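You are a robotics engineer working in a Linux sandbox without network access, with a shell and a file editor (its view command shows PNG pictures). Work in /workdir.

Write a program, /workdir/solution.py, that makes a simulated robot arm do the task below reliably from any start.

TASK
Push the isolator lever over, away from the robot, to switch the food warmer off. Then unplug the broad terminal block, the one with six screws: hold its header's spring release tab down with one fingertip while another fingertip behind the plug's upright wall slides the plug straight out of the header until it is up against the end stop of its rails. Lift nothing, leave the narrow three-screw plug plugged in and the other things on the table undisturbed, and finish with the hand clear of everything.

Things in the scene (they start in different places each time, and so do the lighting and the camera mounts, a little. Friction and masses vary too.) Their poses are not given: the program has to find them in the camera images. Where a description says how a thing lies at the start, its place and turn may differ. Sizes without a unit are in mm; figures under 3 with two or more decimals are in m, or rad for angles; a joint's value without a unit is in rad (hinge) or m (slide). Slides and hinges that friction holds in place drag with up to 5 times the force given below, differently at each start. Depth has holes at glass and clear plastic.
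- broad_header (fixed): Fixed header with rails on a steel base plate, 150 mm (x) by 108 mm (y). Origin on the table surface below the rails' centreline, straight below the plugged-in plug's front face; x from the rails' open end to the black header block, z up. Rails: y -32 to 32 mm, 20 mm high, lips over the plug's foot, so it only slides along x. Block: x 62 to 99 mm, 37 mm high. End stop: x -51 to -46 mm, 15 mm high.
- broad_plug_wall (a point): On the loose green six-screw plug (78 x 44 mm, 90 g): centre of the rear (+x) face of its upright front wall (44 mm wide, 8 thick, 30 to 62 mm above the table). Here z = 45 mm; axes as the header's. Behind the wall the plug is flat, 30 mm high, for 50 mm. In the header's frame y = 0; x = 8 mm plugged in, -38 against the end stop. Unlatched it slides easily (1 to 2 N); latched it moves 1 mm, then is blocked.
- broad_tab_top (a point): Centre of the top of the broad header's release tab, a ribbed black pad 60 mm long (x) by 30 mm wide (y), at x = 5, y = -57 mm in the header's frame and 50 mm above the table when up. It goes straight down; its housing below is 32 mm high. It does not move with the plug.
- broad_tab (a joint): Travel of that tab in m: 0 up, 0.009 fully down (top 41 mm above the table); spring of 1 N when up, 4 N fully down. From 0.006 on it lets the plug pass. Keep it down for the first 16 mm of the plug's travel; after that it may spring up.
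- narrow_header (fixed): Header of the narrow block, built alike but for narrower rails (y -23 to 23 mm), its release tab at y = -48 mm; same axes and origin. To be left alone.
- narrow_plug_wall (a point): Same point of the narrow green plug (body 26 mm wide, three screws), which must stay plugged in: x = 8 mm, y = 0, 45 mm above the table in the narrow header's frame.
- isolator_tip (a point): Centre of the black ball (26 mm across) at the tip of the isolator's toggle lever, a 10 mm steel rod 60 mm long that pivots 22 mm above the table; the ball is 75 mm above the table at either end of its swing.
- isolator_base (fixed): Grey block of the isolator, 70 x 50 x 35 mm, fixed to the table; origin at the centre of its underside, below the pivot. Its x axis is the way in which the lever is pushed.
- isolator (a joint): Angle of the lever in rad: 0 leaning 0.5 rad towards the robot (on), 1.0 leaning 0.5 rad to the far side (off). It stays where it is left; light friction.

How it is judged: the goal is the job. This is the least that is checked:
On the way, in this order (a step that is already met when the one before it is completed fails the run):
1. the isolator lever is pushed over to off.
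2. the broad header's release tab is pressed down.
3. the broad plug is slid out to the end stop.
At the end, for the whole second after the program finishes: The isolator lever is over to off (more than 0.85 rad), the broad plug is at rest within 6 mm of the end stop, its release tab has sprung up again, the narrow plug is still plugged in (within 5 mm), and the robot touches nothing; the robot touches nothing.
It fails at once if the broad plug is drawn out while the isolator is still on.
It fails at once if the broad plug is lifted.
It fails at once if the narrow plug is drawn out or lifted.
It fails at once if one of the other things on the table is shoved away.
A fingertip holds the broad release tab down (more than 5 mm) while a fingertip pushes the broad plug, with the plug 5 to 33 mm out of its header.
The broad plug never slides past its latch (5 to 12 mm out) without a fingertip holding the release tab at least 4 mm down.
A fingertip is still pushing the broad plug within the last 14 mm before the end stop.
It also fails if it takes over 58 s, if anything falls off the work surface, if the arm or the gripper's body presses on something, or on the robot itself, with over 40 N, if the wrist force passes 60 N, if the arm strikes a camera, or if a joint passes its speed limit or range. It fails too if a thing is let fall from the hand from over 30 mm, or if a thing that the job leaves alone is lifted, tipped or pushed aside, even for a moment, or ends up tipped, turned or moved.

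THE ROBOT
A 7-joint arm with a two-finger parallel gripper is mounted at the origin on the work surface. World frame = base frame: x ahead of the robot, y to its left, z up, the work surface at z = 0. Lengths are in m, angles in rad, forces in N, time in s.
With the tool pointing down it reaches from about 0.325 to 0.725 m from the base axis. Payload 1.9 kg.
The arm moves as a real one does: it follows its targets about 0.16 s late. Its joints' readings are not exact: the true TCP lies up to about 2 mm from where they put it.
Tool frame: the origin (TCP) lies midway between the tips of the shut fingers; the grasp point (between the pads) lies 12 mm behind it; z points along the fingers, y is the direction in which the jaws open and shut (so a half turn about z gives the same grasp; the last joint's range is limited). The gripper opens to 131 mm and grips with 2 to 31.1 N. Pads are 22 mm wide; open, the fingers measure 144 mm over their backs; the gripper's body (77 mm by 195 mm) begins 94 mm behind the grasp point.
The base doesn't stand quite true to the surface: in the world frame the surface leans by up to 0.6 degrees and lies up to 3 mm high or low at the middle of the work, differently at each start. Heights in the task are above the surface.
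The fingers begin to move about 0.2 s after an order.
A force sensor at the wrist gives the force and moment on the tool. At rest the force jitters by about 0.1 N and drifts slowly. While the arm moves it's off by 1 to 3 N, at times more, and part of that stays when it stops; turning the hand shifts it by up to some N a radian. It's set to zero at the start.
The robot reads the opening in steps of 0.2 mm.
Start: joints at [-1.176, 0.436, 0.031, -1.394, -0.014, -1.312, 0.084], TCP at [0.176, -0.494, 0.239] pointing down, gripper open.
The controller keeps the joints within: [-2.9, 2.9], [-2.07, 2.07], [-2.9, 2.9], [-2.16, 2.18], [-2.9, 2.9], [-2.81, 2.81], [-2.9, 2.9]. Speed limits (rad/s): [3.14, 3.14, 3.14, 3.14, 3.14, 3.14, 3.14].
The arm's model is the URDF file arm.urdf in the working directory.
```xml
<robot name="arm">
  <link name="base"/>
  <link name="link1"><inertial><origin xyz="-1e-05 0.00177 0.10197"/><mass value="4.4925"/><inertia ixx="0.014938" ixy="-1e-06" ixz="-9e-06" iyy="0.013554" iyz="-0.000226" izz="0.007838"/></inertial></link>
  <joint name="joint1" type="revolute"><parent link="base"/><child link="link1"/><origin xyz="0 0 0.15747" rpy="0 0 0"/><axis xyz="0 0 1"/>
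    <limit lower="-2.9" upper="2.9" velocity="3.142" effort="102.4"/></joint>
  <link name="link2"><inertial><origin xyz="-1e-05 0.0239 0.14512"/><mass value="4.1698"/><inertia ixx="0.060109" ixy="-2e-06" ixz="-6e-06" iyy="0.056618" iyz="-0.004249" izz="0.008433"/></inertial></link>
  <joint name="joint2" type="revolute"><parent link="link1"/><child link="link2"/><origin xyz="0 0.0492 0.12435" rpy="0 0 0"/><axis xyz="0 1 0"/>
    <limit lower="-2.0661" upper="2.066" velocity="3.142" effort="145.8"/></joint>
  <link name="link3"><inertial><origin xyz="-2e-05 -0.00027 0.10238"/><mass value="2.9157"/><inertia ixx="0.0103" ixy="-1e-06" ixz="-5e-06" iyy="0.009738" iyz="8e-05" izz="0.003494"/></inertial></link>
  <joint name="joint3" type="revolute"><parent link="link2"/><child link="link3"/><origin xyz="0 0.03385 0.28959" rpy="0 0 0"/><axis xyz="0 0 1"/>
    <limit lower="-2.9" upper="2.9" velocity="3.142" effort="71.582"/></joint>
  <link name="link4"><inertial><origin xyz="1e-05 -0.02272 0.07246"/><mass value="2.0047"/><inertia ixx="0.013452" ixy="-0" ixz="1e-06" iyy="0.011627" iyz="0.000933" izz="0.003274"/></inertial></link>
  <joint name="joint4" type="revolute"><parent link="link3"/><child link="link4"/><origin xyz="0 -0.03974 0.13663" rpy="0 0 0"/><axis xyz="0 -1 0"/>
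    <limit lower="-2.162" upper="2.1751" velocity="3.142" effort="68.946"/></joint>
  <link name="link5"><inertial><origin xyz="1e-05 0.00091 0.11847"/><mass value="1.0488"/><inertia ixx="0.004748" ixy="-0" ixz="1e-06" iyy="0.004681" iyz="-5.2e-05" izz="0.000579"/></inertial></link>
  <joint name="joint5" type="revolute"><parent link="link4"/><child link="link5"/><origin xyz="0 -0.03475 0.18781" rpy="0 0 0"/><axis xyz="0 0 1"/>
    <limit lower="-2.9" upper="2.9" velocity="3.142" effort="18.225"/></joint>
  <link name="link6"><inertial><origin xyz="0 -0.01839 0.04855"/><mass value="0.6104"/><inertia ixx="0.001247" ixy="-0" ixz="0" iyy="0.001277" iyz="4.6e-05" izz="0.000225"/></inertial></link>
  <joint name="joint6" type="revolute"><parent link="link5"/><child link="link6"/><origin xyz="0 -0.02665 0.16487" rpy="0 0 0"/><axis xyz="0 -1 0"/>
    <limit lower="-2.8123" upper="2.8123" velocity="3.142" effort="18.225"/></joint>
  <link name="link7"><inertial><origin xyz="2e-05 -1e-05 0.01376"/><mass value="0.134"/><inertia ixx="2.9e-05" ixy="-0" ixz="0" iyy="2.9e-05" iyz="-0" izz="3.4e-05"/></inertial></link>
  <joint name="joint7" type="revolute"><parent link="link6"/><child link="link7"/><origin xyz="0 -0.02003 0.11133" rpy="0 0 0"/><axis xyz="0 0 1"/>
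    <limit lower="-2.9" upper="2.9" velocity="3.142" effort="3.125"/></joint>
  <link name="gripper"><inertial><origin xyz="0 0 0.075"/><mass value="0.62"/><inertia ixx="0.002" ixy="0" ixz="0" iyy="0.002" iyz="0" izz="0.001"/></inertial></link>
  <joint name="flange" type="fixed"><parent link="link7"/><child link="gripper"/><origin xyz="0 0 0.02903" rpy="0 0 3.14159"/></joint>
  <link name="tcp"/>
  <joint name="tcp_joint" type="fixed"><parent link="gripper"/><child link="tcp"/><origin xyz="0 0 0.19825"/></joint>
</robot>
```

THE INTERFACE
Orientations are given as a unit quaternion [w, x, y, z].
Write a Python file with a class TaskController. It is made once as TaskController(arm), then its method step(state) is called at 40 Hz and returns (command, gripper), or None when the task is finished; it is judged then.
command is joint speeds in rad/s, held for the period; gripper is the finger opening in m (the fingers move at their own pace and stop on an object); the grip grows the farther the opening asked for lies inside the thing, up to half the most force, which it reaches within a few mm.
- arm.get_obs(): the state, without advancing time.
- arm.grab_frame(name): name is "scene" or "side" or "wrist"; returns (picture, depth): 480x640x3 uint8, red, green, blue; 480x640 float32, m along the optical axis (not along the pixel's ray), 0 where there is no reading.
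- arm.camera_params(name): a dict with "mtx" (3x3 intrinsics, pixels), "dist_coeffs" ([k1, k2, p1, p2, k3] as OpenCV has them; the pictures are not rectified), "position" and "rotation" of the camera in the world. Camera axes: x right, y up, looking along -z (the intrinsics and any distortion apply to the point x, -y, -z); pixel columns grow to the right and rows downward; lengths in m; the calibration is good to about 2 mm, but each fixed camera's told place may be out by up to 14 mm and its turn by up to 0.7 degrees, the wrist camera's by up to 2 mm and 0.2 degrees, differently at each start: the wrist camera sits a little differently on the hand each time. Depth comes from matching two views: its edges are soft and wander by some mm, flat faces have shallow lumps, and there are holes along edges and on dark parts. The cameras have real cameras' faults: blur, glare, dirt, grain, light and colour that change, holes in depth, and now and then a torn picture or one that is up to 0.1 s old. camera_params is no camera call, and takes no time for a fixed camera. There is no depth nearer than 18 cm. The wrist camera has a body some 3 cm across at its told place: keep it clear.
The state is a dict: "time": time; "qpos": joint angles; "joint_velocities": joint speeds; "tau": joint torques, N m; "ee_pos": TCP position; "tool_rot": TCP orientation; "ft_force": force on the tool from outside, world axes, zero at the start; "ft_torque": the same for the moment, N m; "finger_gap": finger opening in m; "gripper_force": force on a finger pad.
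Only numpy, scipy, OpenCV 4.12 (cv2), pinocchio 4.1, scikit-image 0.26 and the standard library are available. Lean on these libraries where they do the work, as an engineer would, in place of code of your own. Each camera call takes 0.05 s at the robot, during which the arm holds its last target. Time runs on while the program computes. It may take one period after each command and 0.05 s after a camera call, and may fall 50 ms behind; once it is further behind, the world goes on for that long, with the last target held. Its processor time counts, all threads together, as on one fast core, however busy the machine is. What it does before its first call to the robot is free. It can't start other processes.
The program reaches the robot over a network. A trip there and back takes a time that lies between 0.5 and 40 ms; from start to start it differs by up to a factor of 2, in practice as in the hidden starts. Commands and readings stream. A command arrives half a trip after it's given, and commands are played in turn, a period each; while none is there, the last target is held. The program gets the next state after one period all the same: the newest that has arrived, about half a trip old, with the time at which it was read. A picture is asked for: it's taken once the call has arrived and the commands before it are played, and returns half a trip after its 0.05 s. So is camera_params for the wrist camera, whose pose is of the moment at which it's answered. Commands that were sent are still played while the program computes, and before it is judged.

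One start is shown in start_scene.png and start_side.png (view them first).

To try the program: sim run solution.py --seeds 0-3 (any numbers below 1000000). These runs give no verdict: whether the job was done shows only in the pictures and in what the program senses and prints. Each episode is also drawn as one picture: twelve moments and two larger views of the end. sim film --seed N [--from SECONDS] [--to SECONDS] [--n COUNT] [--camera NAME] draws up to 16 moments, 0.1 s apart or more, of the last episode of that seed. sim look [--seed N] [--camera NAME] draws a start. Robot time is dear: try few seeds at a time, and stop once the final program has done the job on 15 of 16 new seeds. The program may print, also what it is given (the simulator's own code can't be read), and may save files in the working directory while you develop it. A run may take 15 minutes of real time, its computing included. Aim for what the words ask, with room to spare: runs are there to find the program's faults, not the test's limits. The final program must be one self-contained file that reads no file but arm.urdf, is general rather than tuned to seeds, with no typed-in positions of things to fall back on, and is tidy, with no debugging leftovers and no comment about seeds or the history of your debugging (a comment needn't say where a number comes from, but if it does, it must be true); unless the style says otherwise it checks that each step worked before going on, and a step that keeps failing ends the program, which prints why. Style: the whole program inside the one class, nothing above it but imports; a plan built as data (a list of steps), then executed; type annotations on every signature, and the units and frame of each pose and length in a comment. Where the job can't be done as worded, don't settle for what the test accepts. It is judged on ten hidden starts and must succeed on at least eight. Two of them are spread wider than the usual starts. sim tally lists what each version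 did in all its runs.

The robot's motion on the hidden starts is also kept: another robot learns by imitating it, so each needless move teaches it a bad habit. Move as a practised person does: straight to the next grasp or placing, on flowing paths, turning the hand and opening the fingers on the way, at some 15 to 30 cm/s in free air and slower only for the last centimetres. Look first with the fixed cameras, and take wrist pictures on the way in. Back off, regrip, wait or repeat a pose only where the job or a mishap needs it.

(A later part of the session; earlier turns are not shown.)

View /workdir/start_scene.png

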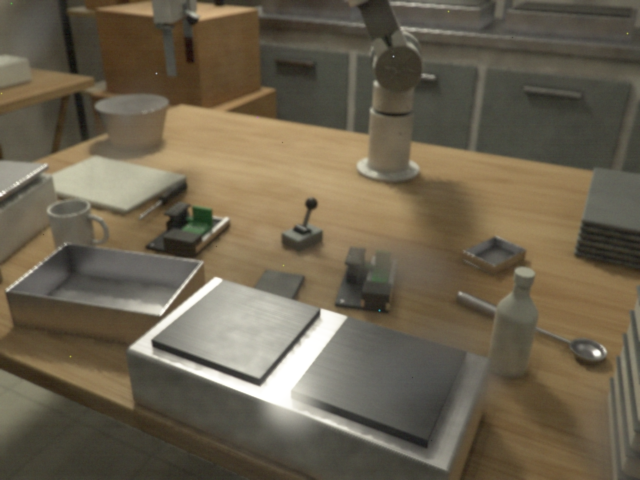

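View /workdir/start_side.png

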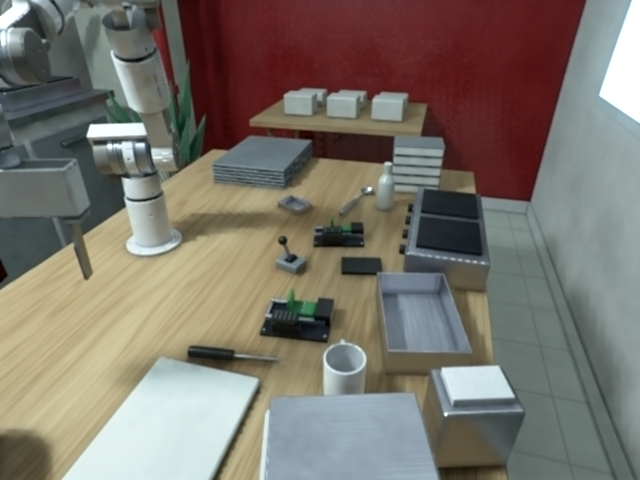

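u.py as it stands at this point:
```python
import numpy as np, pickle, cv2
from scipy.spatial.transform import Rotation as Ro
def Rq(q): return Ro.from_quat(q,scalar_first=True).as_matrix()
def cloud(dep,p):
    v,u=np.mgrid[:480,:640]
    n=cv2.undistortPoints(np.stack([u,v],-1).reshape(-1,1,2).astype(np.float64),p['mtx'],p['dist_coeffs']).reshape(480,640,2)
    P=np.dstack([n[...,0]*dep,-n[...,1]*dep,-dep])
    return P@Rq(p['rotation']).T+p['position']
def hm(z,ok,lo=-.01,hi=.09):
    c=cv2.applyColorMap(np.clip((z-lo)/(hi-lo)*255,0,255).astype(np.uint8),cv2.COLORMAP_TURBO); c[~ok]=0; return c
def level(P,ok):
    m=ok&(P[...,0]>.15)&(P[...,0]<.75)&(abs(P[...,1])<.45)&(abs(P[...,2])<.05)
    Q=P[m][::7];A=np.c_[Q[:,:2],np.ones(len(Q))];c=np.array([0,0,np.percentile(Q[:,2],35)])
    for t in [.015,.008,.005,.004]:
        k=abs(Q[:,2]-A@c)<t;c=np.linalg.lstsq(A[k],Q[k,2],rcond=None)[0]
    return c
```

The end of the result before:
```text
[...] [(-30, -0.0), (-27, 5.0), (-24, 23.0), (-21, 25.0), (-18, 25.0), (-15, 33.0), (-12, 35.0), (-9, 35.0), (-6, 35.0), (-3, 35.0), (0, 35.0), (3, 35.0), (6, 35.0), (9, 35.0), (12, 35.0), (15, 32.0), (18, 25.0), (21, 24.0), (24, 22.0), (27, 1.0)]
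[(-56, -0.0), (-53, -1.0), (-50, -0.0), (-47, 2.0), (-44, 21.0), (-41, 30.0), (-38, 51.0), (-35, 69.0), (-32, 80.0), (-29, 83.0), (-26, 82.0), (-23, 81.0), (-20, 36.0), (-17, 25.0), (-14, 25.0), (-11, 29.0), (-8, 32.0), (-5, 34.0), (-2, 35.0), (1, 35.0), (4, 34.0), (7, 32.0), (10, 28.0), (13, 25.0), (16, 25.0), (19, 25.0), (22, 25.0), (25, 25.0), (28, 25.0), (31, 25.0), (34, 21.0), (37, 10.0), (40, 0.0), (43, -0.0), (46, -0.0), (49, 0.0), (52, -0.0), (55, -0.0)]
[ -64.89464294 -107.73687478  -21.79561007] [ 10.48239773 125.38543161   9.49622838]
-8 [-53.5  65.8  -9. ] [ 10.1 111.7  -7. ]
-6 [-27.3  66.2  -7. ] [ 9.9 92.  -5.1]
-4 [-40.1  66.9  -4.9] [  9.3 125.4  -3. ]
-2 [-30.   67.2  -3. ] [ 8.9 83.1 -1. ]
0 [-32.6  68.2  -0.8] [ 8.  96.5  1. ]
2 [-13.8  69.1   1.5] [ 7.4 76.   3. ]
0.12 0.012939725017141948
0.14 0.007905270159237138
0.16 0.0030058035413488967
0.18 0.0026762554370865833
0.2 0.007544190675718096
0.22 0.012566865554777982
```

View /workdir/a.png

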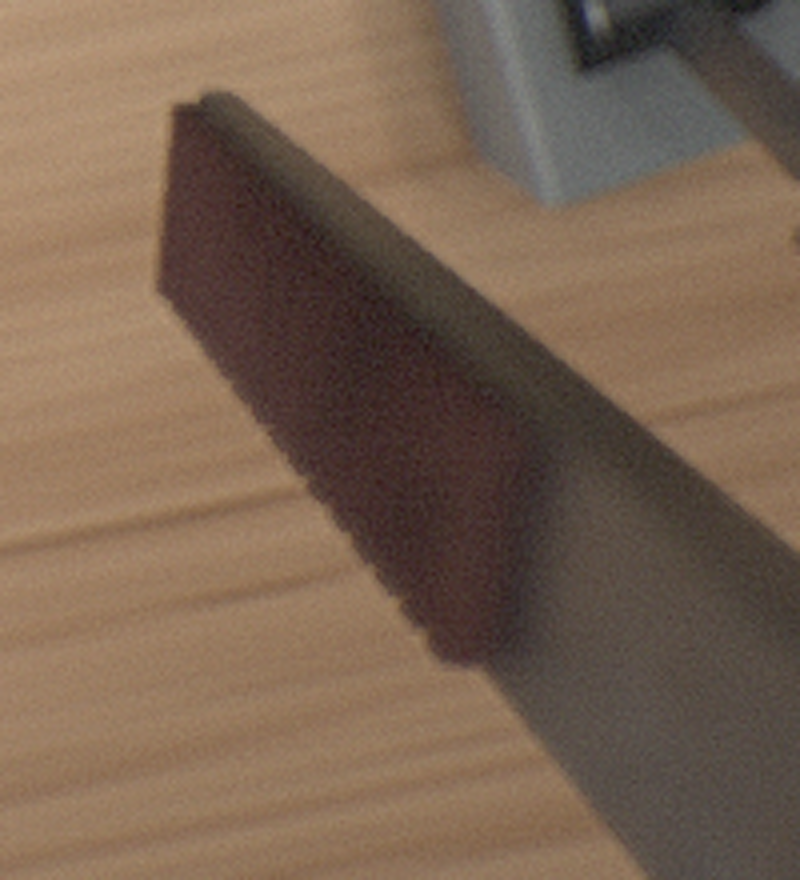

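```bash
cd /workdir; cat > solution.py <<'E'
from typing import Any, Generator, Optional

import cv2
import numpy as np
import pinocchio as pin
from scipy import fft, ndimage, optimize
from scipy.spatial.transform import Rotation


class TaskController:
    """Switches the isolator off, then unlatches the broad plug and slides it to its end stop.

    The parts are found by matching solid models to depth pictures: roughly with the fixed
    cameras, finely with the wrist camera on the way in. Each push ends on a stop that is felt.

    Units are m, rad, N and s. "World" is the robot's base frame. A part's pose is (x, y, yaw) in
    the world, standing on the table; a "part frame" is the one the task describes, z above the
    table. The hand points down with its x along the part's x, so the jaws lie along the part's y.
    """

    Command = tuple[np.ndarray, float]  # joint speeds in rad/s, finger opening in m
    Action = Generator[Command, None, Optional[str]]  # returns why it failed, or None

    # Robot
    PERIOD = 0.025  # s
    START_JOINTS = (-1.176, 0.436, 0.031, -1.394, -0.014, -1.312, 0.084)  # rad, first target
    MOVING_JOINTS = [0, 1, 3, 4, 5, 6]  # joint 3 stays put, which keeps the elbow up
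    JOINT_SPEED = 2.0  # rad/s
    JOINT_MARGIN = 0.015  # rad kept from the ends of the ranges
    UPRIGHT_REACH = 0.37  # m from the base axis; any nearer and the hand leans to spare the elbow
    HAND_LENGTH = 0.339  # m, wrist centre to TCP
    FINGER_HALF_WIDTH = 0.011  # m, along tool x
    FREE_SPEED = 0.28  # m/s
    ACCELERATION = 0.6  # m/s^2
    BUMP_FORCE = 22.0  # N of change in the wrist force that ends any move

    # Parts (m, part frames)
    PLUG_HALF_WIDTH = {"broad": 0.022, "narrow": 0.013}
    PLUG_TRAVEL = 0.046
    WALL_REAR_X = 0.008
    TAB_Y = -0.057
    TAB_DOWN_Z = 0.041
    BALL_RADIUS = 0.013
    LEVER_LENGTH = 0.060
    PIVOT_Z = 0.022

    # Search grid of the fixed cameras: the table ahead of the robot, as far as the arm reaches
    GRID_ORIGIN = np.array([0.20, -0.60, -0.004])  # m, world x and y, height above the table
    GRID_CELL = np.array([0.005, 0.005, 0.008])  # m
    GRID_SHAPE = (128, 240, 14)
    GRID_YAWS = np.radians(np.arange(-64.0, 65.0, 8.0))  # rad, world

    MAX_TRIES = 3
    DEADLINE = 50.0  # s

    def __init__(self, arm: Any) -> None:
        self.arm = arm
        self.model = pin.buildModelFromUrdf("arm.urdf")
        self.data = self.model.createData()
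        self.tcp_frame = self.model.getFrameId("tcp")
        self.templates = {part: self._template(part) for part in ("isolator", "broad", "narrow")}
        self.rays: dict[str, np.ndarray] = {}  # per camera: pixel rays of unit depth, camera frame
        self.wrist_mount = pin.SE3.Identity()  # wrist camera in the tool frame, m
        self.poses: dict[str, np.ndarray] = {}  # per part: x, y (m), yaw (rad), world
        self.joints = {"isolator": 0.0, "broad": 0.0, "narrow": 0.0}  # lever in rad, plugs m out
        self.table = np.zeros(3)  # world z of the table = table . (x, y, 1), m

        self.state: dict[str, Any] = {}
        self.q = np.array(self.START_JOINTS)  # joint target, rad
        start = self._tool_pose(self.q)
        self.target = start.translation.copy()  # TCP target, m, world
        self.yaw = float(np.arctan2(start.rotation[1, 0], start.rotation[0, 0]))  # rad, world
        self.speed = 0.0  # m/s of the TCP target along its path
        self.gap = 0.131  # finger opening asked for, m
        self.program = self._execute(self._plan())

    def step(self, state: dict[str, Any]) -> Optional[Command]:
        self.state = state
        return next(self.program, None)

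    # ------------------------------------------------------------------ plan

    def _plan(self) -> list[dict[str, Any]]:
        """The job as steps. Points are TCP positions in m in the frame of the step's part.

        "do" is the action, "args" its arguments, and "retry" the step to resume from if it fails.
        """
        ball_x = self.LEVER_LENGTH * np.sin(0.5)  # m, either side of the pivot
        ball_off = ball_x - self.BALL_RADIUS - self.FINGER_HALF_WIDTH  # TCP x with the lever off
        ball_in = ball_off - 2 * ball_x - 0.016  # TCP x of the way down, short of the ball
        ball_z = 0.066  # TCP z: the fingers reach below the ball's centre yet clear the rod
        wall_in = self.WALL_REAR_X + self.FINGER_HALF_WIDTH + 0.006  # TCP x of the way down
        wall_out = self.WALL_REAR_X + self.FINGER_HALF_WIDTH - self.PLUG_TRAVEL  # TCP x, plug out
        mid_y = self.TAB_Y / 2  # TCP y: one finger over the tab, the other over the plug
        span = -self.TAB_Y - 0.006  # finger opening that goes with it
        return [
            {"name": "survey", "do": self._survey, "args": {}, "retry": "survey"},
            {"name": "go to the isolator", "do": self._travel, "retry": "survey",
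             "args": {"part": "isolator", "view": (ball_in, 0.0, 0.115), "gap": 0.006}},
            {"name": "look at the isolator", "do": self._look, "retry": "survey",
             "args": {"part": "isolator"}},
            {"name": "push the lever over", "do": self._push_lever, "retry": "go to the isolator",
             "args": {"start": (ball_in, 0.0, ball_z), "stop": (ball_off, 0.0, ball_z)}},
            {"name": "go to the broad header", "do": self._travel, "retry": "survey",
             "args": {"part": "broad", "view": (wall_in, mid_y, 0.100), "gap": span}},
            {"name": "look at the broad header", "do": self._look,
             "retry": "go to the broad header", "args": {"part": "broad"}},
            {"name": "press the tab", "do": self._press_tab, "retry": "go to the broad header",
             "args": {"stop": (wall_in, mid_y, self.TAB_DOWN_Z)}},
            {"name": "slide the plug out", "do": self._slide_plug,
             "retry": "go to the broad header", "args": {"stop_x": wall_out}},
            {"name": "withdraw", "do": self._withdraw, "retry": "withdraw", "args": {}},
            {"name": "check the plug", "do": self._check_plug,
             "retry": "go to the broad header", "args": {}},
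        ]

    def _execute(self, plan: list[dict[str, Any]]) -> Action:
        """Runs the steps in turn, going back after a failure, and gives up on repeated ones."""
        names = [step["name"] for step in plan]
        failures = dict.fromkeys(names, 0)
        index = 0
        while index < len(plan):
            step = plan[index]
            reason = yield from step["do"](**step["args"])
            if reason is None:
                index += 1
                continue
            failures[step["name"]] += 1
            print(f"Step '{step['name']}' failed: {reason}.")
            if failures[step["name"]] >= self.MAX_TRIES or self.state["time"] > self.DEADLINE:
                print("Giving up: the job is not done.")
                yield from self._withdraw()
                return reason
            index = names.index(step["retry"])
        print("Done: the isolator is off and the broad plug is at its end stop.")
        return None

    # ------------------------------------------------------------------ actions

E
cat > perc.txt <<'E'
    # ------------------------------------------------------------------ part models

    def _distance(self, part: str, points: np.ndarray, joint: float) -> np.ndarray:
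        """Signed distance (m) of points (m, part frame) from the part and the table under it."""
        x, y, z = (np.asarray(points[..., axis], np.float32) * 1000 for axis in range(3))
        if part == "isolator":
            blocks = [(-35, 35, -25, 25, 25), (-9, 9, -15, 15, 35)]
        else:
            half, out = self.PLUG_HALF_WIDTH[part] * 1000, joint * 1000
            blocks = [(-51, 99, -half - 54, half + 10, 8),  # base plate
                      (-51, 62, half, half + 10, 20),  # rails
                      (-51, 62, -half - 10, -half, 20),
                      (-51, -46, -half, half, 15),  # end stop
                      (62, 99, -half - 10, half + 10, 37),  # header block
                      (-25, 35, -half - 50, -half - 20, 50),  # release tab
                      (-out, 58 - out, -half, half, 30),  # plug body
                      (-out, 8 - out, -half, half, 62)]  # plug wall
        distance = z
        for x0, x1, y0, y1, top in blocks:  # mm, part frame, each solid down to the table
            dx, dy, dz = np.maximum(x0 - x, x - x1), np.maximum(y0 - y, y - y1), z - top
            outside = np.sqrt(np.maximum(dx, 0) ** 2 + np.maximum(dy, 0) ** 2
                              + np.maximum(dz, 0) ** 2)
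            inside = np.minimum(np.maximum(np.maximum(dx, dy), dz), 0)
            distance = np.minimum(distance, outside + inside)
        distance = distance / 1000
        if part == "isolator":
            axis = np.array([np.sin(joint - 0.5), 0.0, np.cos(joint - 0.5)])
            arm = points - (0.0, 0.0, self.PIVOT_Z)
            along = np.clip(arm @ axis, 0.0, self.LEVER_LENGTH)
            rod = np.linalg.norm(arm - along[..., None] * axis, axis=-1) - 0.005
            ball = np.linalg.norm(arm - self.LEVER_LENGTH * axis, axis=-1) - self.BALL_RADIUS
            distance = np.minimum(distance, np.minimum(rod, ball))
        return distance

    def _within(self, part: str, points: np.ndarray, margin: float) -> np.ndarray:
        """Which points (m, part frame) lie over the part's outline, grown by margin (m)."""
        if part == "isolator":
            low, high = (-0.042, -0.025), (0.042, 0.025)
        else:
            half = self.PLUG_HALF_WIDTH[part]
            low, high = (-0.051, -half - 0.054), (0.099, half + 0.010)
        x, y = points[..., 0], points[..., 1]
        return ((x > low[0] - margin) & (x < high[0] + margin)
                & (y > low[1] - margin) & (y < high[1] + margin))

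    @staticmethod
    def _to_part(points: np.ndarray, pose: np.ndarray) -> np.ndarray:
        """Points (m: world x, y and height above the table) in the frame of a part at pose."""
        c, s = np.cos(pose[2]), np.sin(pose[2])
        return (points - (pose[0], pose[1], 0.0)) @ np.array([[c, -s, 0], [s, c, 0], [0, 0, 1]])

    def _template(self, part: str) -> np.ndarray:
        """Spectra, by yaw and layer, of what an occupied grid cell says for or against the part."""
        rows, columns, layers = self.GRID_SHAPE
        near = np.arange(-28, 29)  # cells about the part's origin
        cells = np.stack(np.meshgrid(near, near, np.arange(layers), indexing="ij"), axis=-1)
        centres = cells * self.GRID_CELL + (0.0, 0.0, self.GRID_ORIGIN[2] + self.GRID_CELL[2] / 2)
        spectra = []
        for yaw in self.GRID_YAWS:
            points = self._to_part(centres, np.array([0.0, 0.0, yaw]))
            vote = 2 * np.exp(-(self._distance(part, points, 0.0) / 0.007) ** 2) - 1
            vote = np.where(points[..., 2] > 0.02, vote, np.minimum(vote, 0))
            kernel = np.zeros(self.GRID_SHAPE, np.float32)
            kernel[np.ix_(near % rows, near % columns)] = vote * self._within(part, points, 0.015)
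            spectra.append(np.conj(fft.rfft2(np.moveaxis(kernel, 2, 0))))
        return np.array(spectra)

    # ------------------------------------------------------------------ perception

    def _rays(self, camera: str, stride: int) -> np.ndarray:
        """Rays of unit depth (camera frame) through every stride-th pixel."""
        if camera not in self.rays:
            params = self.arm.camera_params(camera)
            v, u = np.mgrid[0:480:stride, 0:640:stride].astype(np.float32)
            flat = cv2.undistortPoints(np.dstack([u, v]).reshape(-1, 1, 2), params["mtx"],
                                       params["dist_coeffs"]).reshape(*u.shape, 2)
            self.rays[camera] = np.dstack([flat[..., 0], -flat[..., 1], -np.ones_like(u)])
        return self.rays[camera]

    @staticmethod
    def _se3(position: np.ndarray, quaternion: np.ndarray) -> pin.SE3:
        """Pose from a position (m) and a quaternion (w, x, y, z)."""
        return pin.SE3(Rotation.from_quat(quaternion, scalar_first=True).as_matrix(),
                       np.asarray(position, float))

    @staticmethod
    def _level(points: np.ndarray) -> tuple[np.ndarray, np.ndarray]:
        """Fits the table to points (m, world); returns them with z above it, and its plane."""
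        low = points[np.abs(points[:, 2]) < 0.05]
        if len(low) < 1000:
            return points[:0], np.zeros(3)
        low = low[::1 + len(low) // 4000]
        basis = np.column_stack([low[:, :2], np.ones(len(low))])
        plane = np.array([0.0, 0.0, np.percentile(low[:, 2], 30)])
        for band in (0.012, 0.008, 0.005, 0.004, 0.003):  # m
            on = np.abs(low[:, 2] - basis @ plane) < band
            plane = np.linalg.lstsq(basis[on], low[on, 2], rcond=None)[0]
        levelled = points.copy()
        levelled[:, 2] -= points[:, :2] @ plane[:2] + plane[2]
        return levelled, plane

    def _match(self, camera: str) -> dict[str, np.ndarray]:
        """Per part, how well a fixed camera's depth agrees with it at each yaw and grid cell."""
        params = self.arm.camera_params(camera)
        pose = self._se3(params["position"], params["rotation"])
        depth = self.arm.grab_frame(camera)[1]
        seen = depth > 0
        points = (self._rays(camera, 1)[seen] * depth[seen, None]) @ pose.rotation.T
        points += pose.translation
        cells = (points[:, :2] - self.GRID_ORIGIN[:2]) / self.GRID_CELL[:2]
        points = self._level(points[np.all((cells >= 0) & (cells < self.GRID_SHAPE[:2]), 1)])[0]
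        cells = ((points - self.GRID_ORIGIN) / self.GRID_CELL).astype(int)
        cells = np.clip(cells, 0, np.array(self.GRID_SHAPE) - 1)
        occupied = np.zeros(self.GRID_SHAPE, np.float32)
        occupied[tuple(cells.T)] = 1
        spectrum = fft.rfft2(np.moveaxis(occupied, 2, 0))
        return {part: fft.irfft2(np.einsum("alxy,lxy->axy", template, spectrum))
                for part, template in self.templates.items()}

    def _best_pose(self, matches: list[np.ndarray], taken: list[np.ndarray]
                   ) -> tuple[np.ndarray, float]:
        """Best pose (m, rad, world) and score over the cameras, away from the taken poses."""
        slack = 3  # cells by which a camera's picture of the table may be shifted
        window = np.ones((2 * slack + 1,) * 2, np.uint8)
        total = sum(np.array([cv2.dilate(layer, window) for layer in match]) for match in matches)
        x, y = (self.GRID_ORIGIN[i] + (np.arange(self.GRID_SHAPE[i]) + 0.5) * self.GRID_CELL[i]
                for i in range(2))
        for pose in taken:
            total[:, np.hypot(x[:, None] - pose[0], y - pose[1]) < 0.07] = -np.inf
        turn, row, column = np.unravel_index(np.argmax(total), total.shape)
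        rows = slice(max(row - slack, 0), row + slack + 1)
        columns = slice(max(column - slack, 0), column + slack + 1)
        peaks = [ndimage.maximum_position(match[turn, rows, columns]) for match in matches]
        place = np.mean([(x[rows][i], y[columns][j]) for i, j in peaks], axis=0)
        return np.append(place, self.GRID_YAWS[turn]), float(total[turn, row, column])

    def _wrist_cloud(self) -> tuple[np.ndarray, np.ndarray]:
        """Levelled points (m) and table plane from a wrist picture, less fingers and soft edges."""
        before = self.state
        depth = self.arm.grab_frame("wrist")[1]
        after = self.arm.get_obs()
        tool = pin.SE3.Interpolate(self._se3(before["ee_pos"], before["tool_rot"]),
                                   self._se3(after["ee_pos"], after["tool_rot"]), 0.5)
        depth = cv2.medianBlur(depth, 3)
        jump = cv2.morphologyEx(depth, cv2.MORPH_GRADIENT, np.ones((3, 3), np.uint8))
        depth, jump = depth[::3, ::3], jump[::3, ::3]
        seen = (depth > 0) & (jump < 0.005)
        points = self._rays("wrist", 3)[seen] * depth[seen, None]
        points = points @ self.wrist_mount.rotation.T + self.wrist_mount.translation
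        points = points[points[:, 2] > 0.005]
        return self._level(points @ tool.rotation.T + tool.translation)

    def _misfit(self, part: str, points: np.ndarray, joint: float, scale: float) -> np.ndarray:
        """Share (0 to 1) of points (m, part frame) further than about scale (m) from the part."""
        return 1 - np.exp(-(self._distance(part, points, joint) / scale) ** 2).mean(axis=-1)

    def _fit(self, part: str, cloud: np.ndarray, guess: np.ndarray
             ) -> tuple[np.ndarray, float, float]:
        """Fits the part to a levelled cloud: pose (m, rad, world), joint (rad or m), misfit."""
        near = cloud[self._within(part, self._to_part(cloud, guess), 0.025)]
        raised = near[near[:, 2] > 0.012]
        if len(raised) < 150:
            return guess, self.joints[part], 1.0
        joint = self.joints[part]
        offsets = np.arange(-0.025, 0.026, 0.005)  # m
        shifts = np.stack(np.meshgrid(offsets, offsets, [0.0]), axis=-1).reshape(-1, 3)
        moved = self._to_part(raised[::1 + len(raised) // 200] - shifts[:, None], guess)
        pose = guess + shifts[np.argmin(self._misfit(part, moved, joint, 0.005))]

        near = cloud[self._within(part, self._to_part(cloud, pose), 0.010)]
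        near = near[::1 + len(near) // 2000]

        def residuals(trial: np.ndarray) -> np.ndarray:
            return self._distance(part, self._to_part(near, trial), joint)

        def slopes(trial: np.ndarray) -> np.ndarray:
            return optimize.approx_fprime(trial, residuals, (1e-4, 1e-4, 2e-3))

        pose = optimize.least_squares(residuals, pose, slopes, loss="cauchy", f_scale=0.002,
                                      x_scale=(0.001, 0.001, 0.02), ftol=1e-4, max_nfev=12).x
        local = self._to_part(near, pose)
        local = local[self._within(part, local, 0.004)]
        values = np.linspace(0.0, 1.0 if part == "isolator" else self.PLUG_TRAVEL, 24)
        misfits = [self._misfit(part, local, value, 0.003) for value in values]
        return pose, float(values[np.argmin(misfits)]), float(min(misfits))

    def _tool_pose(self, q: np.ndarray) -> pin.SE3:
        """TCP pose (m, world) at joint angles q (rad)."""
        pin.forwardKinematics(self.model, self.data, q)
        return pin.updateFramePlacement(self.model, self.data, self.tcp_frame).copy()
E
cat solution.py perc.txt > t_sol.py
cat > t1.py <<'E'
from u import *
import time, t_sol
T=t_sol.TaskController
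T._plan=lambda s:[]
class Arm:
    def camera_params(s,n): return s.d[n+'_p']
    def grab_frame(s,n): return s.d[n][0]
a=Arm();t=time.time();c=T(a);print(time.time()-t)
np.set_printoptions(precision=3,suppress=True,linewidth=200)
for i in range(14):
    a.d=pickle.load(open(f'data/s{i}.pkl','rb'));c.rays={}
    t=time.process_time();M=[c._match(n) for n in ['scene','side']];t1=time.process_time()
    g=lambda p,tk,M=M:c._best_pose([m[p] for m in M],tk)
    b1=g('broad',[]);n2=g('narrow',[b1[0]]);b2=g('broad',[b1[0]]);n1=g('narrow',[n2[0]]);i1=g('isolator',[b1[0],n2[0]]);t2=time.process_time()
    i0=g('isolator',[]);i2=g('isolator',[b1[0],n2[0],i1[0]]);b3=g('broad',[b1[0],n2[0]])
    print(i,b1[0],n2[0],i1[0],'B1 %d N1 %d | B2 %d N2 %d | B3 %d | I %d any %d next %d'%(b1[1],n1[1],b2[1],n2[1],b3[1],i1[1],i0[1],i2[1]),'%.2f %.2f'%(t1-t,t2-t1))
E
OMP_NUM_THREADS=1 python t1.py
```

```text
0.3780629634857178
0 [ 0.568  0.253 -0.419] [ 0.562 -0.165  0.14 ] [0.492 0.035 0.14 ] B1 485 N1 274 | B2 414 N2 450 | B3 -166 | I 232 any 232 next -14 0.18 0.01
1 [ 0.48  -0.11   0.279] [ 0.512  0.182 -0.14 ] [0.45  0.008 0.14 ] B1 598 N1 359 | B2 380 N2 406 | B3 -134 | I 249 any 249 next -4 0.18 0.01
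2 [ 0.55   0.278 -0.279] [ 0.505 -0.145 -0.279] [0.465 0.057 0.419] B1 490 N1 262 | B2 400 N2 407 | B3 -162 | I 217 any 217 next 23 0.16 0.01
3 [ 0.542 -0.147  0.   ] [ 0.54   0.148 -0.279] [ 0.458 -0.052  0.279] B1 539 N1 338 | B2 402 N2 433 | B3 -84 | I 241 any 241 next -1 0.16 0.01
4 [ 0.483  0.285 -0.279] [ 0.542 -0.078 -0.279] [0.45  0.083 0.419] B1 512 N1 278 | B2 375 N2 409 | B3 -80 | I 213 any 213 next 6 0.16 0.01
5 [ 0.425 -0.217 -0.14 ] [ 0.493  0.118 -0.279] [ 0.458 -0.09   0.14 ] B1 557 N1 365 | B2 358 N2 411 | B3 -161 | I 240 any 240 next -6 0.16 0.01
6 [ 0.6    0.215 -0.14 ] [ 0.475 -0.235 -0.14 ] [ 0.448 -0.055 -0.419] B1 451 N1 268 | B2 323 N2 389 | B3 -153 | I 255 any 255 next -20 0.17 0.01
7 [ 0.543 -0.217 -0.14 ] [0.56  0.172 0.14 ] [ 0.478  0.03  -0.14 ] B1 466 N1 306 | B2 292 N2 334 | B3 -122 | I 255 any 255 next -15 0.16 0.01
8 [0.497 0.22  0.14 ] [ 0.547 -0.217 -0.14 ] [ 0.448 -0.002  0.279] B1 457 N1 297 | B2 366 N2 427 | B3 -62 | I 240 any 240 next 0 0.16 0.01
9 [ 0.598 -0.215  0.14 ] [0.57  0.19  0.279] [ 0.53  -0.068  0.419] B1 593 N1 361 | B2 325 N2 371 | B3 -146 | I 251 any 251 next 11 0.16 0.01
10 [ 0.555  0.163 -0.279] [ 0.483 -0.237  0.279] [0.42  0.158 0.419] B1 509 N1 292 | B2 304 N2 341 | B3 -140 | I 205 any 205 next 1 0.16 0.01
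11 [ 0.555  0.238 -0.279] [ 0.57  -0.252 -0.279] [ 0.515 -0.022 -0.279] B1 543 N1 328 | B2 372 N2 445 | B3 -150 | I 226 any 226 next 13 0.17 0.01
12 [ 0.543 -0.105 -0.279] [ 0.562  0.318 -0.279] [ 0.44  -0.015 -0.14 ] B1 543 N1 351 | B2 309 N2 341 | B3 -154 | I 228 any 228 next 5 0.18 0.01
13 [ 0.41  -0.257 -0.14 ] [ 0.475  0.273 -0.419] [ 0.445 -0.06   0.14 ] B1 486 N1 330 | B2 293 N2 337 | B3 -115 | I 220 any 220 next -11 0.17 0.01
```

```bash
cd /workdir; cat > act.txt <<'E'
    def _survey(self) -> Action:
        """Finds the isolator and the two headers with the fixed cameras."""
        if self.target[2] < self.CRUISE_Z:
            yield from self._withdraw()
        matches = [self._match(camera) for camera in ("scene", "side")]
        if "wrist" not in self.rays:
            self._rays("wrist", 3)
            params, state = self.arm.camera_params("wrist"), self.arm.get_obs()
            self.wrist_mount = self._se3(state["ee_pos"], state["tool_rot"]).actInv(
                self._se3(params["position"], params["rotation"]))
        by_part = {part: [match[part] for match in matches] for part in self.templates}

        # Either model fits either header to a degree, so the two are named as a pair.
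        first, first_as_broad = self._best_pose(by_part["broad"], [])
        second, second_as_narrow = self._best_pose(by_part["narrow"], [first])
        second_as_broad = self._best_pose(by_part["broad"], [first])[1]
        first_as_narrow = self._best_pose(by_part["narrow"], [second])[1]
        if first_as_broad + second_as_narrow < second_as_broad + first_as_narrow:
            first, second = second, first
        isolator, isolator_score = self._best_pose(by_part["isolator"], [first, second])
        if first_as_broad < self.MIN_MATCH or isolator_score < self.MIN_MATCH:
            return "the fixed cameras do not show the isolator and the broad header"
        self.poses = {"broad": first, "narrow": second, "isolator": isolator}
        return None

    def _travel(self, part: str, view: tuple[float, float, float], gap: float) -> Action:
        """Arcs over and comes down to view (m, part frame), setting yaw and opening (m)."""
        goal = self._to_world(part, view)
        above = np.append(goal[:2], max(self.CRUISE_Z, goal[2] + 0.045))
        way = self._way_up() + [above, goal + (0.0, 0.0, 0.015), goal]
        return (yield from self._move(way, self.FREE_SPEED, self.LOOK_SPEED,
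                                      self.poses[part][2], gap))

    def _look(self, part: str) -> Action:
        """Refines the part's pose and joint from a wrist picture, taking another if it is poor."""
        for _ in range(self.MAX_TRIES):
            cloud, plane = self._wrist_cloud()
            pose, joint, misfit = self._fit(part, cloud, self.poses[part])
            if misfit < self.MAX_MISFIT:
                shift = pose[:2] - self.poses[part][:2]
                if part == "isolator":  # the fixed cameras are out alike for the other parts
                    self.poses["broad"][:2] += shift
                    self.poses["narrow"][:2] += shift
                self.poses[part], self.joints[part], self.table = pose, joint, plane
                return None
            yield from self._hold(0.1)
        if part == "broad" and self._fit("narrow", cloud, self.poses[part])[2] < self.MAX_MISFIT:
            self.poses["broad"], self.poses["narrow"] = self.poses["narrow"], self.poses["broad"]
            return "this is the narrow header"
        return f"the wrist picture does not match the {part} model (misfit {misfit:.2f})"

    def _push_lever(self, start: tuple[float, float, float], stop: tuple[float, float, float]
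                    ) -> Action:
        """Dips to start and pushes the ball until the lever ends at stop (m, isolator frame)."""
        if self.joints["isolator"] > 0.93:
            return None
        dip, end = self._to_world("isolator", start), self._to_world("isolator", stop)
        reason = yield from self._push([dip], end, self.poses["isolator"][2], 0.08, 0.006)
        if reason is None:
            self.joints["isolator"] = 1.0
        return reason

    def _press_tab(self, stop: tuple[float, float, float]) -> Action:
        """Lowers the fingers until the tab bottoms at stop (m, header frame)."""
        end = self._to_world("broad", stop)
        return (yield from self._push([end + (0.0, 0.0, 0.032)], end, self.poses["broad"][2],
                                      0.08, 0.007))

    def _slide_plug(self, stop_x: float) -> Action:
        """Draws the hand along the rails, tab held down, until the plug stops at stop_x (m)."""
        x, y, z = self._to_part(self._levelled(self.touch), self.poses["broad"])
        start = self._to_world("broad", (x - 0.002, y, z + self.TAB_EASE))
        end = self._to_world("broad", (stop_x, y, z + self.TAB_EASE))
        return (yield from self._push([start], end, self.poses["broad"][2], 0.04, 0.005))

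    def _withdraw(self) -> Action:
        """Lets go and rises clear of everything."""
        way = self._way_up()
        if way:
            yield from self._move(way, self.FREE_SPEED, 0.0, self.yaw, self.gap)
        yield from self._hold(0.2)
        return None

    def _check_plug(self) -> Action:
        """Confirms from above that the plug lies at the end stop."""
        reason = yield from self._look("broad")
        if reason is None and self.joints["broad"] < self.PLUG_TRAVEL - 0.0045:
            return f"the plug is only {self.joints['broad'] * 1000:.0f} mm out"
        return reason

    # ------------------------------------------------------------------ motion

    def _to_world(self, part: str, point: tuple[float, float, float]) -> np.ndarray:
        """World position (m) of a point (m) in the part's frame."""
        x, y, yaw = self.poses[part]
        world = pin.rpy.rpyToMatrix(0.0, 0.0, yaw) @ point + (x, y, 0.0)
        world[2] += self.table @ (world[0], world[1], 1.0)
        return world

    def _levelled(self, point: np.ndarray) -> np.ndarray:
        """A world point (m) with its z taken from the table."""
        return point - (0.0, 0.0, self.table @ (point[0], point[1], 1.0))

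    def _way_up(self) -> list[np.ndarray]:
        """Waypoints (m, world) that ease off whatever was pushed and rise to cruising height."""
        if self.target[2] > self.CRUISE_Z - 0.005:
            return []
        free = self.target + self.ease_off + (0.0, 0.0, 0.006)
        self.ease_off = np.zeros(3)
        clear = np.append(free[:2], max(free[2] + 0.001, self.CLEAR_Z))
        return [free, clear, np.append(free[:2], max(clear[2] + 0.001, self.CRUISE_Z))]

    def _push(self, way: list[np.ndarray], stop: np.ndarray, yaw: float, speed: float,
              creep: float) -> Action:
        """Passes through way, then pushes straight on until a hard stop is felt near stop.

        Points are in m, world; yaw in rad, world; speed in m/s; the last creep (m) is slow.
        """
        direction = (stop - way[-1]) / np.linalg.norm(stop - way[-1])
        self.ease_off = -0.007 * direction
        reason = yield from self._move(way + [stop - creep * direction], speed, self.CREEP_SPEED,
                                       yaw, self.gap)
        if reason is not None:
            return reason
        unloaded = self._force()
        for _ in range(int((creep + self.STOP_TOLERANCE + 0.004) / self.CREEP_SPEED / self.PERIOD)):
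            if (unloaded - self._force()) @ direction > self.STOP_FORCE:
                self.speed, self.touch = 0.0, self.state["ee_pos"]
                short = (stop - self.touch) @ direction
                if short > self.STOP_TOLERANCE:
                    return f"blocked {short * 1000:.0f} mm short of the stop"
                return None
            yield self._command(self.target + direction * self.CREEP_SPEED * self.PERIOD, yaw)
        self.speed = 0.0
        return "no stop was felt"

    def _move(self, way: list[np.ndarray], speed: float, end_speed: float, yaw: float,
              gap: float) -> Action:
        """Flows through way (m, world), turning to yaw (rad, world) and opening to gap (m)."""
        path = self._rounded([self.target] + way)
        along = np.append(0.0, np.cumsum(np.linalg.norm(np.diff(path, axis=0), axis=1)))
        times = self._timing(path, along, speed, end_speed)
        count = max(int(np.ceil(times[-1] / self.PERIOD)), 1)
        first_yaw, unloaded = self.yaw, self._force()
        for time in np.linspace(0.0, times[-1], count + 1)[1:]:
            if np.linalg.norm(self._force() - unloaded) > self.BUMP_FORCE:
                self.speed = 0.0
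                return "the hand bumped into something"
            distance = np.interp(time, times, along)
            position = np.array([np.interp(distance, along, axis) for axis in path.T])
            share = min(distance / (0.85 * along[-1]), 1.0)
            if position[2] > self.CLEAR_Z:
                self.gap = gap
            yield self._command(position,
                                first_yaw + (yaw - first_yaw) * share ** 2 * (3 - 2 * share))
        self.speed = end_speed
        return None

    @staticmethod
    def _rounded(corners: list[np.ndarray]) -> np.ndarray:
        """Dense points (m, world) along the polyline, its corners cut by parabolic arcs."""
        u = np.linspace(0.0, 1.0, 30, endpoint=False)[:, None]
        pieces, last = [], corners[0]
        for before, corner, after in zip(corners, corners[1:], corners[2:]):
            enter, leave = (corner + (end - corner) * min(
                0.499, 0.12 / (np.linalg.norm(end - corner) + 1e-9)) for end in (before, after))
            pieces += [last + u * (enter - last),
                       (1 - u) ** 2 * enter + 2 * u * (1 - u) * corner + u ** 2 * leave]
            last = leave
        return np.vstack(pieces + [last + u * (corners[-1] - last), corners[-1]])

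    def _timing(self, path: np.ndarray, along: np.ndarray, speed: float, end_speed: float
                ) -> np.ndarray:
        """Time (s) at each path point, within the limits on speed (m/s) and acceleration."""
        steps = np.maximum(np.diff(along), 1e-12)
        bends = np.linalg.norm(np.diff(np.diff(path, axis=0) / steps[:, None], axis=0), axis=1)
        curvature = np.pad(2 * bends / (steps[1:] + steps[:-1]), 1) + 1e-9
        squared = np.minimum(speed ** 2, self.CORNER_ACCELERATION / curvature)
        squared[0], squared[-1] = self.speed ** 2, end_speed ** 2
        gain = 2 * self.ACCELERATION * along
        squared = np.minimum.accumulate(squared - gain) + gain
        squared = np.minimum.accumulate((squared + gain)[::-1])[::-1] - gain
        speeds = np.sqrt(np.maximum(squared, 1e-8))
        return np.append(0.0, np.cumsum(2 * steps / (speeds[1:] + speeds[:-1])))

    def _hold(self, duration: float) -> Action:
        """Keeps still for duration (s)."""
        self.speed = 0.0
        for _ in range(round(duration / self.PERIOD)):
            yield np.zeros(7), self.gap
        return None

    def _force(self) -> np.ndarray:
        """Wrist force (N, world), averaged over the last few readings."""
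        return np.mean(self.forces, axis=0)

    def _command(self, position: np.ndarray, yaw: float) -> Command:
        """Joint speeds that take the TCP target to position (m, world) and yaw (rad, world)."""
        radius = np.hypot(*position[:2])
        lean = max(self.UPRIGHT_REACH - radius, 0.0) / self.HAND_LENGTH
        rotation = (pin.exp3(lean * np.array([-position[1], position[0], 0.0]) / radius)
                    @ pin.rpy.rpyToMatrix(np.pi, 0.0, yaw))
        q = self.q.copy()
        for _ in range(3):
            pose = self._tool_pose(q)
            error = np.append(position - pose.translation, pin.log3(rotation @ pose.rotation.T))
            jacobian = pin.computeFrameJacobian(self.model, self.data, q, self.tcp_frame,
                                                pin.LOCAL_WORLD_ALIGNED)[:, self.MOVING_JOINTS]
            q[self.MOVING_JOINTS] += np.linalg.solve(jacobian.T @ jacobian + 1e-5 * np.eye(6),
                                                     jacobian.T @ error)
        q = np.clip(q, self.model.lowerPositionLimit + self.JOINT_MARGIN,
                    self.model.upperPositionLimit - self.JOINT_MARGIN)
        speeds = (q - self.q) / self.PERIOD
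        speeds /= max(np.abs(speeds).max() / self.JOINT_SPEED, 1.0)
        self.q = self.q + speeds * self.PERIOD
        self.target, self.yaw = position, yaw
        return speeds, self.gap

E
cat solution.py act.txt perc.txt > s.tmp; mv s.tmp solution.py; rm act.txt perc.txt t_sol.py
python - <<'E'
s=open('solution.py').read()
s=s.replace("from typing import","from collections import deque\nfrom typing import")
s=s.replace("""    FREE_SPEED = 0.28  # m/s
    ACCELERATION = 0.6  # m/s^2
    BUMP_FORCE = 22.0  # N of change in the wrist force that ends any move
""","""
    # Motion
    FREE_SPEED = 0.28  # m/s
    LOOK_SPEED = 0.05  # m/s, downwards, when a wrist picture is taken
    CREEP_SPEED = 0.014  # m/s, on to a hard stop
    ACCELERATION = 0.6  # m/s^2 along a path
    CORNER_ACCELERATION = 1.0  # m/s^2 across it
    CLEAR_Z = 0.095  # m, world: TCP height that is above the lever and the plugs
    CRUISE_Z = 0.150  # m, world: TCP height of the way from part to part
    BUMP_FORCE = 25.0  # N of change in the wrist force that ends any move
    STOP_FORCE = 6.0  # N of rise in the pushing force that marks a hard stop
    STOP_TOLERANCE = 0.006  # m by which a stop may be felt away from where it was seen
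    TAB_EASE = 0.0007  # m by which the tab is let up off its stop while the finger slides on it
""")
s=s.replace("""    MAX_TRIES = 3
""","""    MIN_MATCH = 70.0  # net votes of grid cells that a part needs from the fixed cameras
    MAX_MISFIT = 0.20  # share of the wrist camera's points that may disagree with a model
    MAX_TRIES = 3
""")
s=s.replace("""        self.program =""","""        self.forces: deque[np.ndarray] = deque(maxlen=2)  # latest wrist forces, N, world
        self.touch = np.zeros(3)  # TCP position at which the last stop was felt, m, world
        self.ease_off = np.zeros(3)  # shift that lets go of what was pushed last, m, world
        self.program =""")
s=s.replace("""        self.state = state
""","""        self.state = state
        self.forces.append(state["ft_force"])
""")
open('solution.py','w').write(s)
E
cat > devtail.txt <<'E'

import pickle, time as _t, hashlib
_B = TaskController
class TaskController(_B):
    def __init__(s, arm):
        s.log=[]; s.pics=[]; s.cur=''
        super().__init__(arm)
    def _plan(s):
        p=super()._plan()
        def wrap(st):
            f=st['do']
            def g(**k):
                s.cur=st['name']; return (yield from f(**k))
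            st['do']=g
        for st in p: wrap(st)
        return p
    def _wrist_cloud(s):
        s.t0=_t.process_time(); b=s.state
        r=super()._wrist_cloud(); s.pics.append((r,b,s.arm.get_obs())); return r
    def _fit(s,part,cloud,guess):
        r=super()._fit(part,cloud,guess); pl=s.pics[-1][0][1]
        print('t=%.2f'%s.state['time'],part,r[0].round(4),'d',((r[0]-guess)*[1000,1000,57.3]).round(1),'j %.3f mis %.3f'%r[1:],'tz %.1f'%(1000*pl@[*r[0][:2],1]),(pl[:2]*57.3).round(2),'cpu %.3f'%(_t.process_time()-s.t0))
        return r
    def _push(s,way,stop,*a):
        r=yield from super()._push(way,stop,*a); d=(stop-way[-1])/np.linalg.norm(stop-way[-1])
        print('t=%.2f'%s.state['time'],s.cur,r,'past %.1f'%(1000*(s.state['ee_pos']-stop)@d)); return r
    def step(s,st):
        r=super().step(st); s.log.append((st,s.target.copy(),s.cur,r))
        if r is None:
            h=hashlib.md5(np.array(s.arm.camera_params('scene')['position']).tobytes()).hexdigest()[:6]
            pickle.dump((s.log,s.pics,s.poses,s.table),open(f'data/r_{h}.pkl','wb')); print(h)
        return r
E
cat > plot.py <<'E'
import sys
from u import *
np.set_printoptions(precision=1,suppress=True,linewidth=200,floatmode='fixed')
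log,pics,poses,table=pickle.load(open(f'data/r_{sys.argv[1]}.pkl','rb'))
t0,t1,k=float(sys.argv[2]),float(sys.argv[3]),int(sys.argv[4])
for st,tg,cur,r in log[::k]:
    if t0<=st['time']<=t1:
        p=poses['isolator' if 'lever' in cur or 'isol' in cur else 'broad'];R=Ro.from_euler('z',p[2]).as_matrix()
        f=lambda x:(x-[p[0],p[1],table@[x[0],x[1],1]])@R*1000
        print('%.2f'%st['time'],cur[:10],f(tg),f(st['ee_pos']),st['ft_force']@R,'%.1f'%(st['finger_gap']*1000))
E
cat solution.py devtail.txt > dev.py; sim run dev.py --seeds 0
```

```text
seed 0: ran (18.99 s, 0.17 s of it while the program computed)
  peaks (forces smoothed over 0.04 s; joint_speed as a share of its limit): {'wrist_N': 16.54, 'joint_speed': 0.43}
  printed:
    t=3.08 isolator [0.5001 0.0354 0.2177] d [7.6 0.4 4.5] j 0.000 mis 0.046 tz 2.5 [-0.03  0.54] cpu 0.025
    t=5.51 push the lever over None past 0.8
    t=7.31 broad [ 0.5674  0.2491 -0.3297] d [-7.7 -3.8  5.1] j 0.000 mis 0.038 tz 3.5 [-0.07  0.61] cpu 0.035
    t=8.78 press the tab None past -0.1
    t=10.86 slide the plug out None past -0.7
    t=11.93 broad [ 0.5629  0.2496 -0.289 ] d [-4.5  0.5  2.3] j 0.040 mis 0.090 tz 6.8 [-0.05  0.65] cpu 0.021
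    Step 'check the plug' failed: the plug is only 40 mm out.
    t=12.77 broad [ 0.57    0.249  -0.3567] d [ 7.1 -0.6 -3.9] j 0.040 mis 0.090 tz 3.7 [-0.05  0.61] cpu 0.024
    t=14.29 press the tab None past -0.0
    t=16.57 slide the plug out None past 1.8
    t=17.64 broad [ 0.57    0.2491 -0.3377] d [0.  0.1 1.1] j 0.046 mis 0.075 tz 6.8 [-0.05  0.64] cpu 0.023
    Done: the isolator is off and the broad plug is at its end stop.
    81648f
seed 0 drawn, picture: /workdir/pics/film_16_0.png
1 run
```

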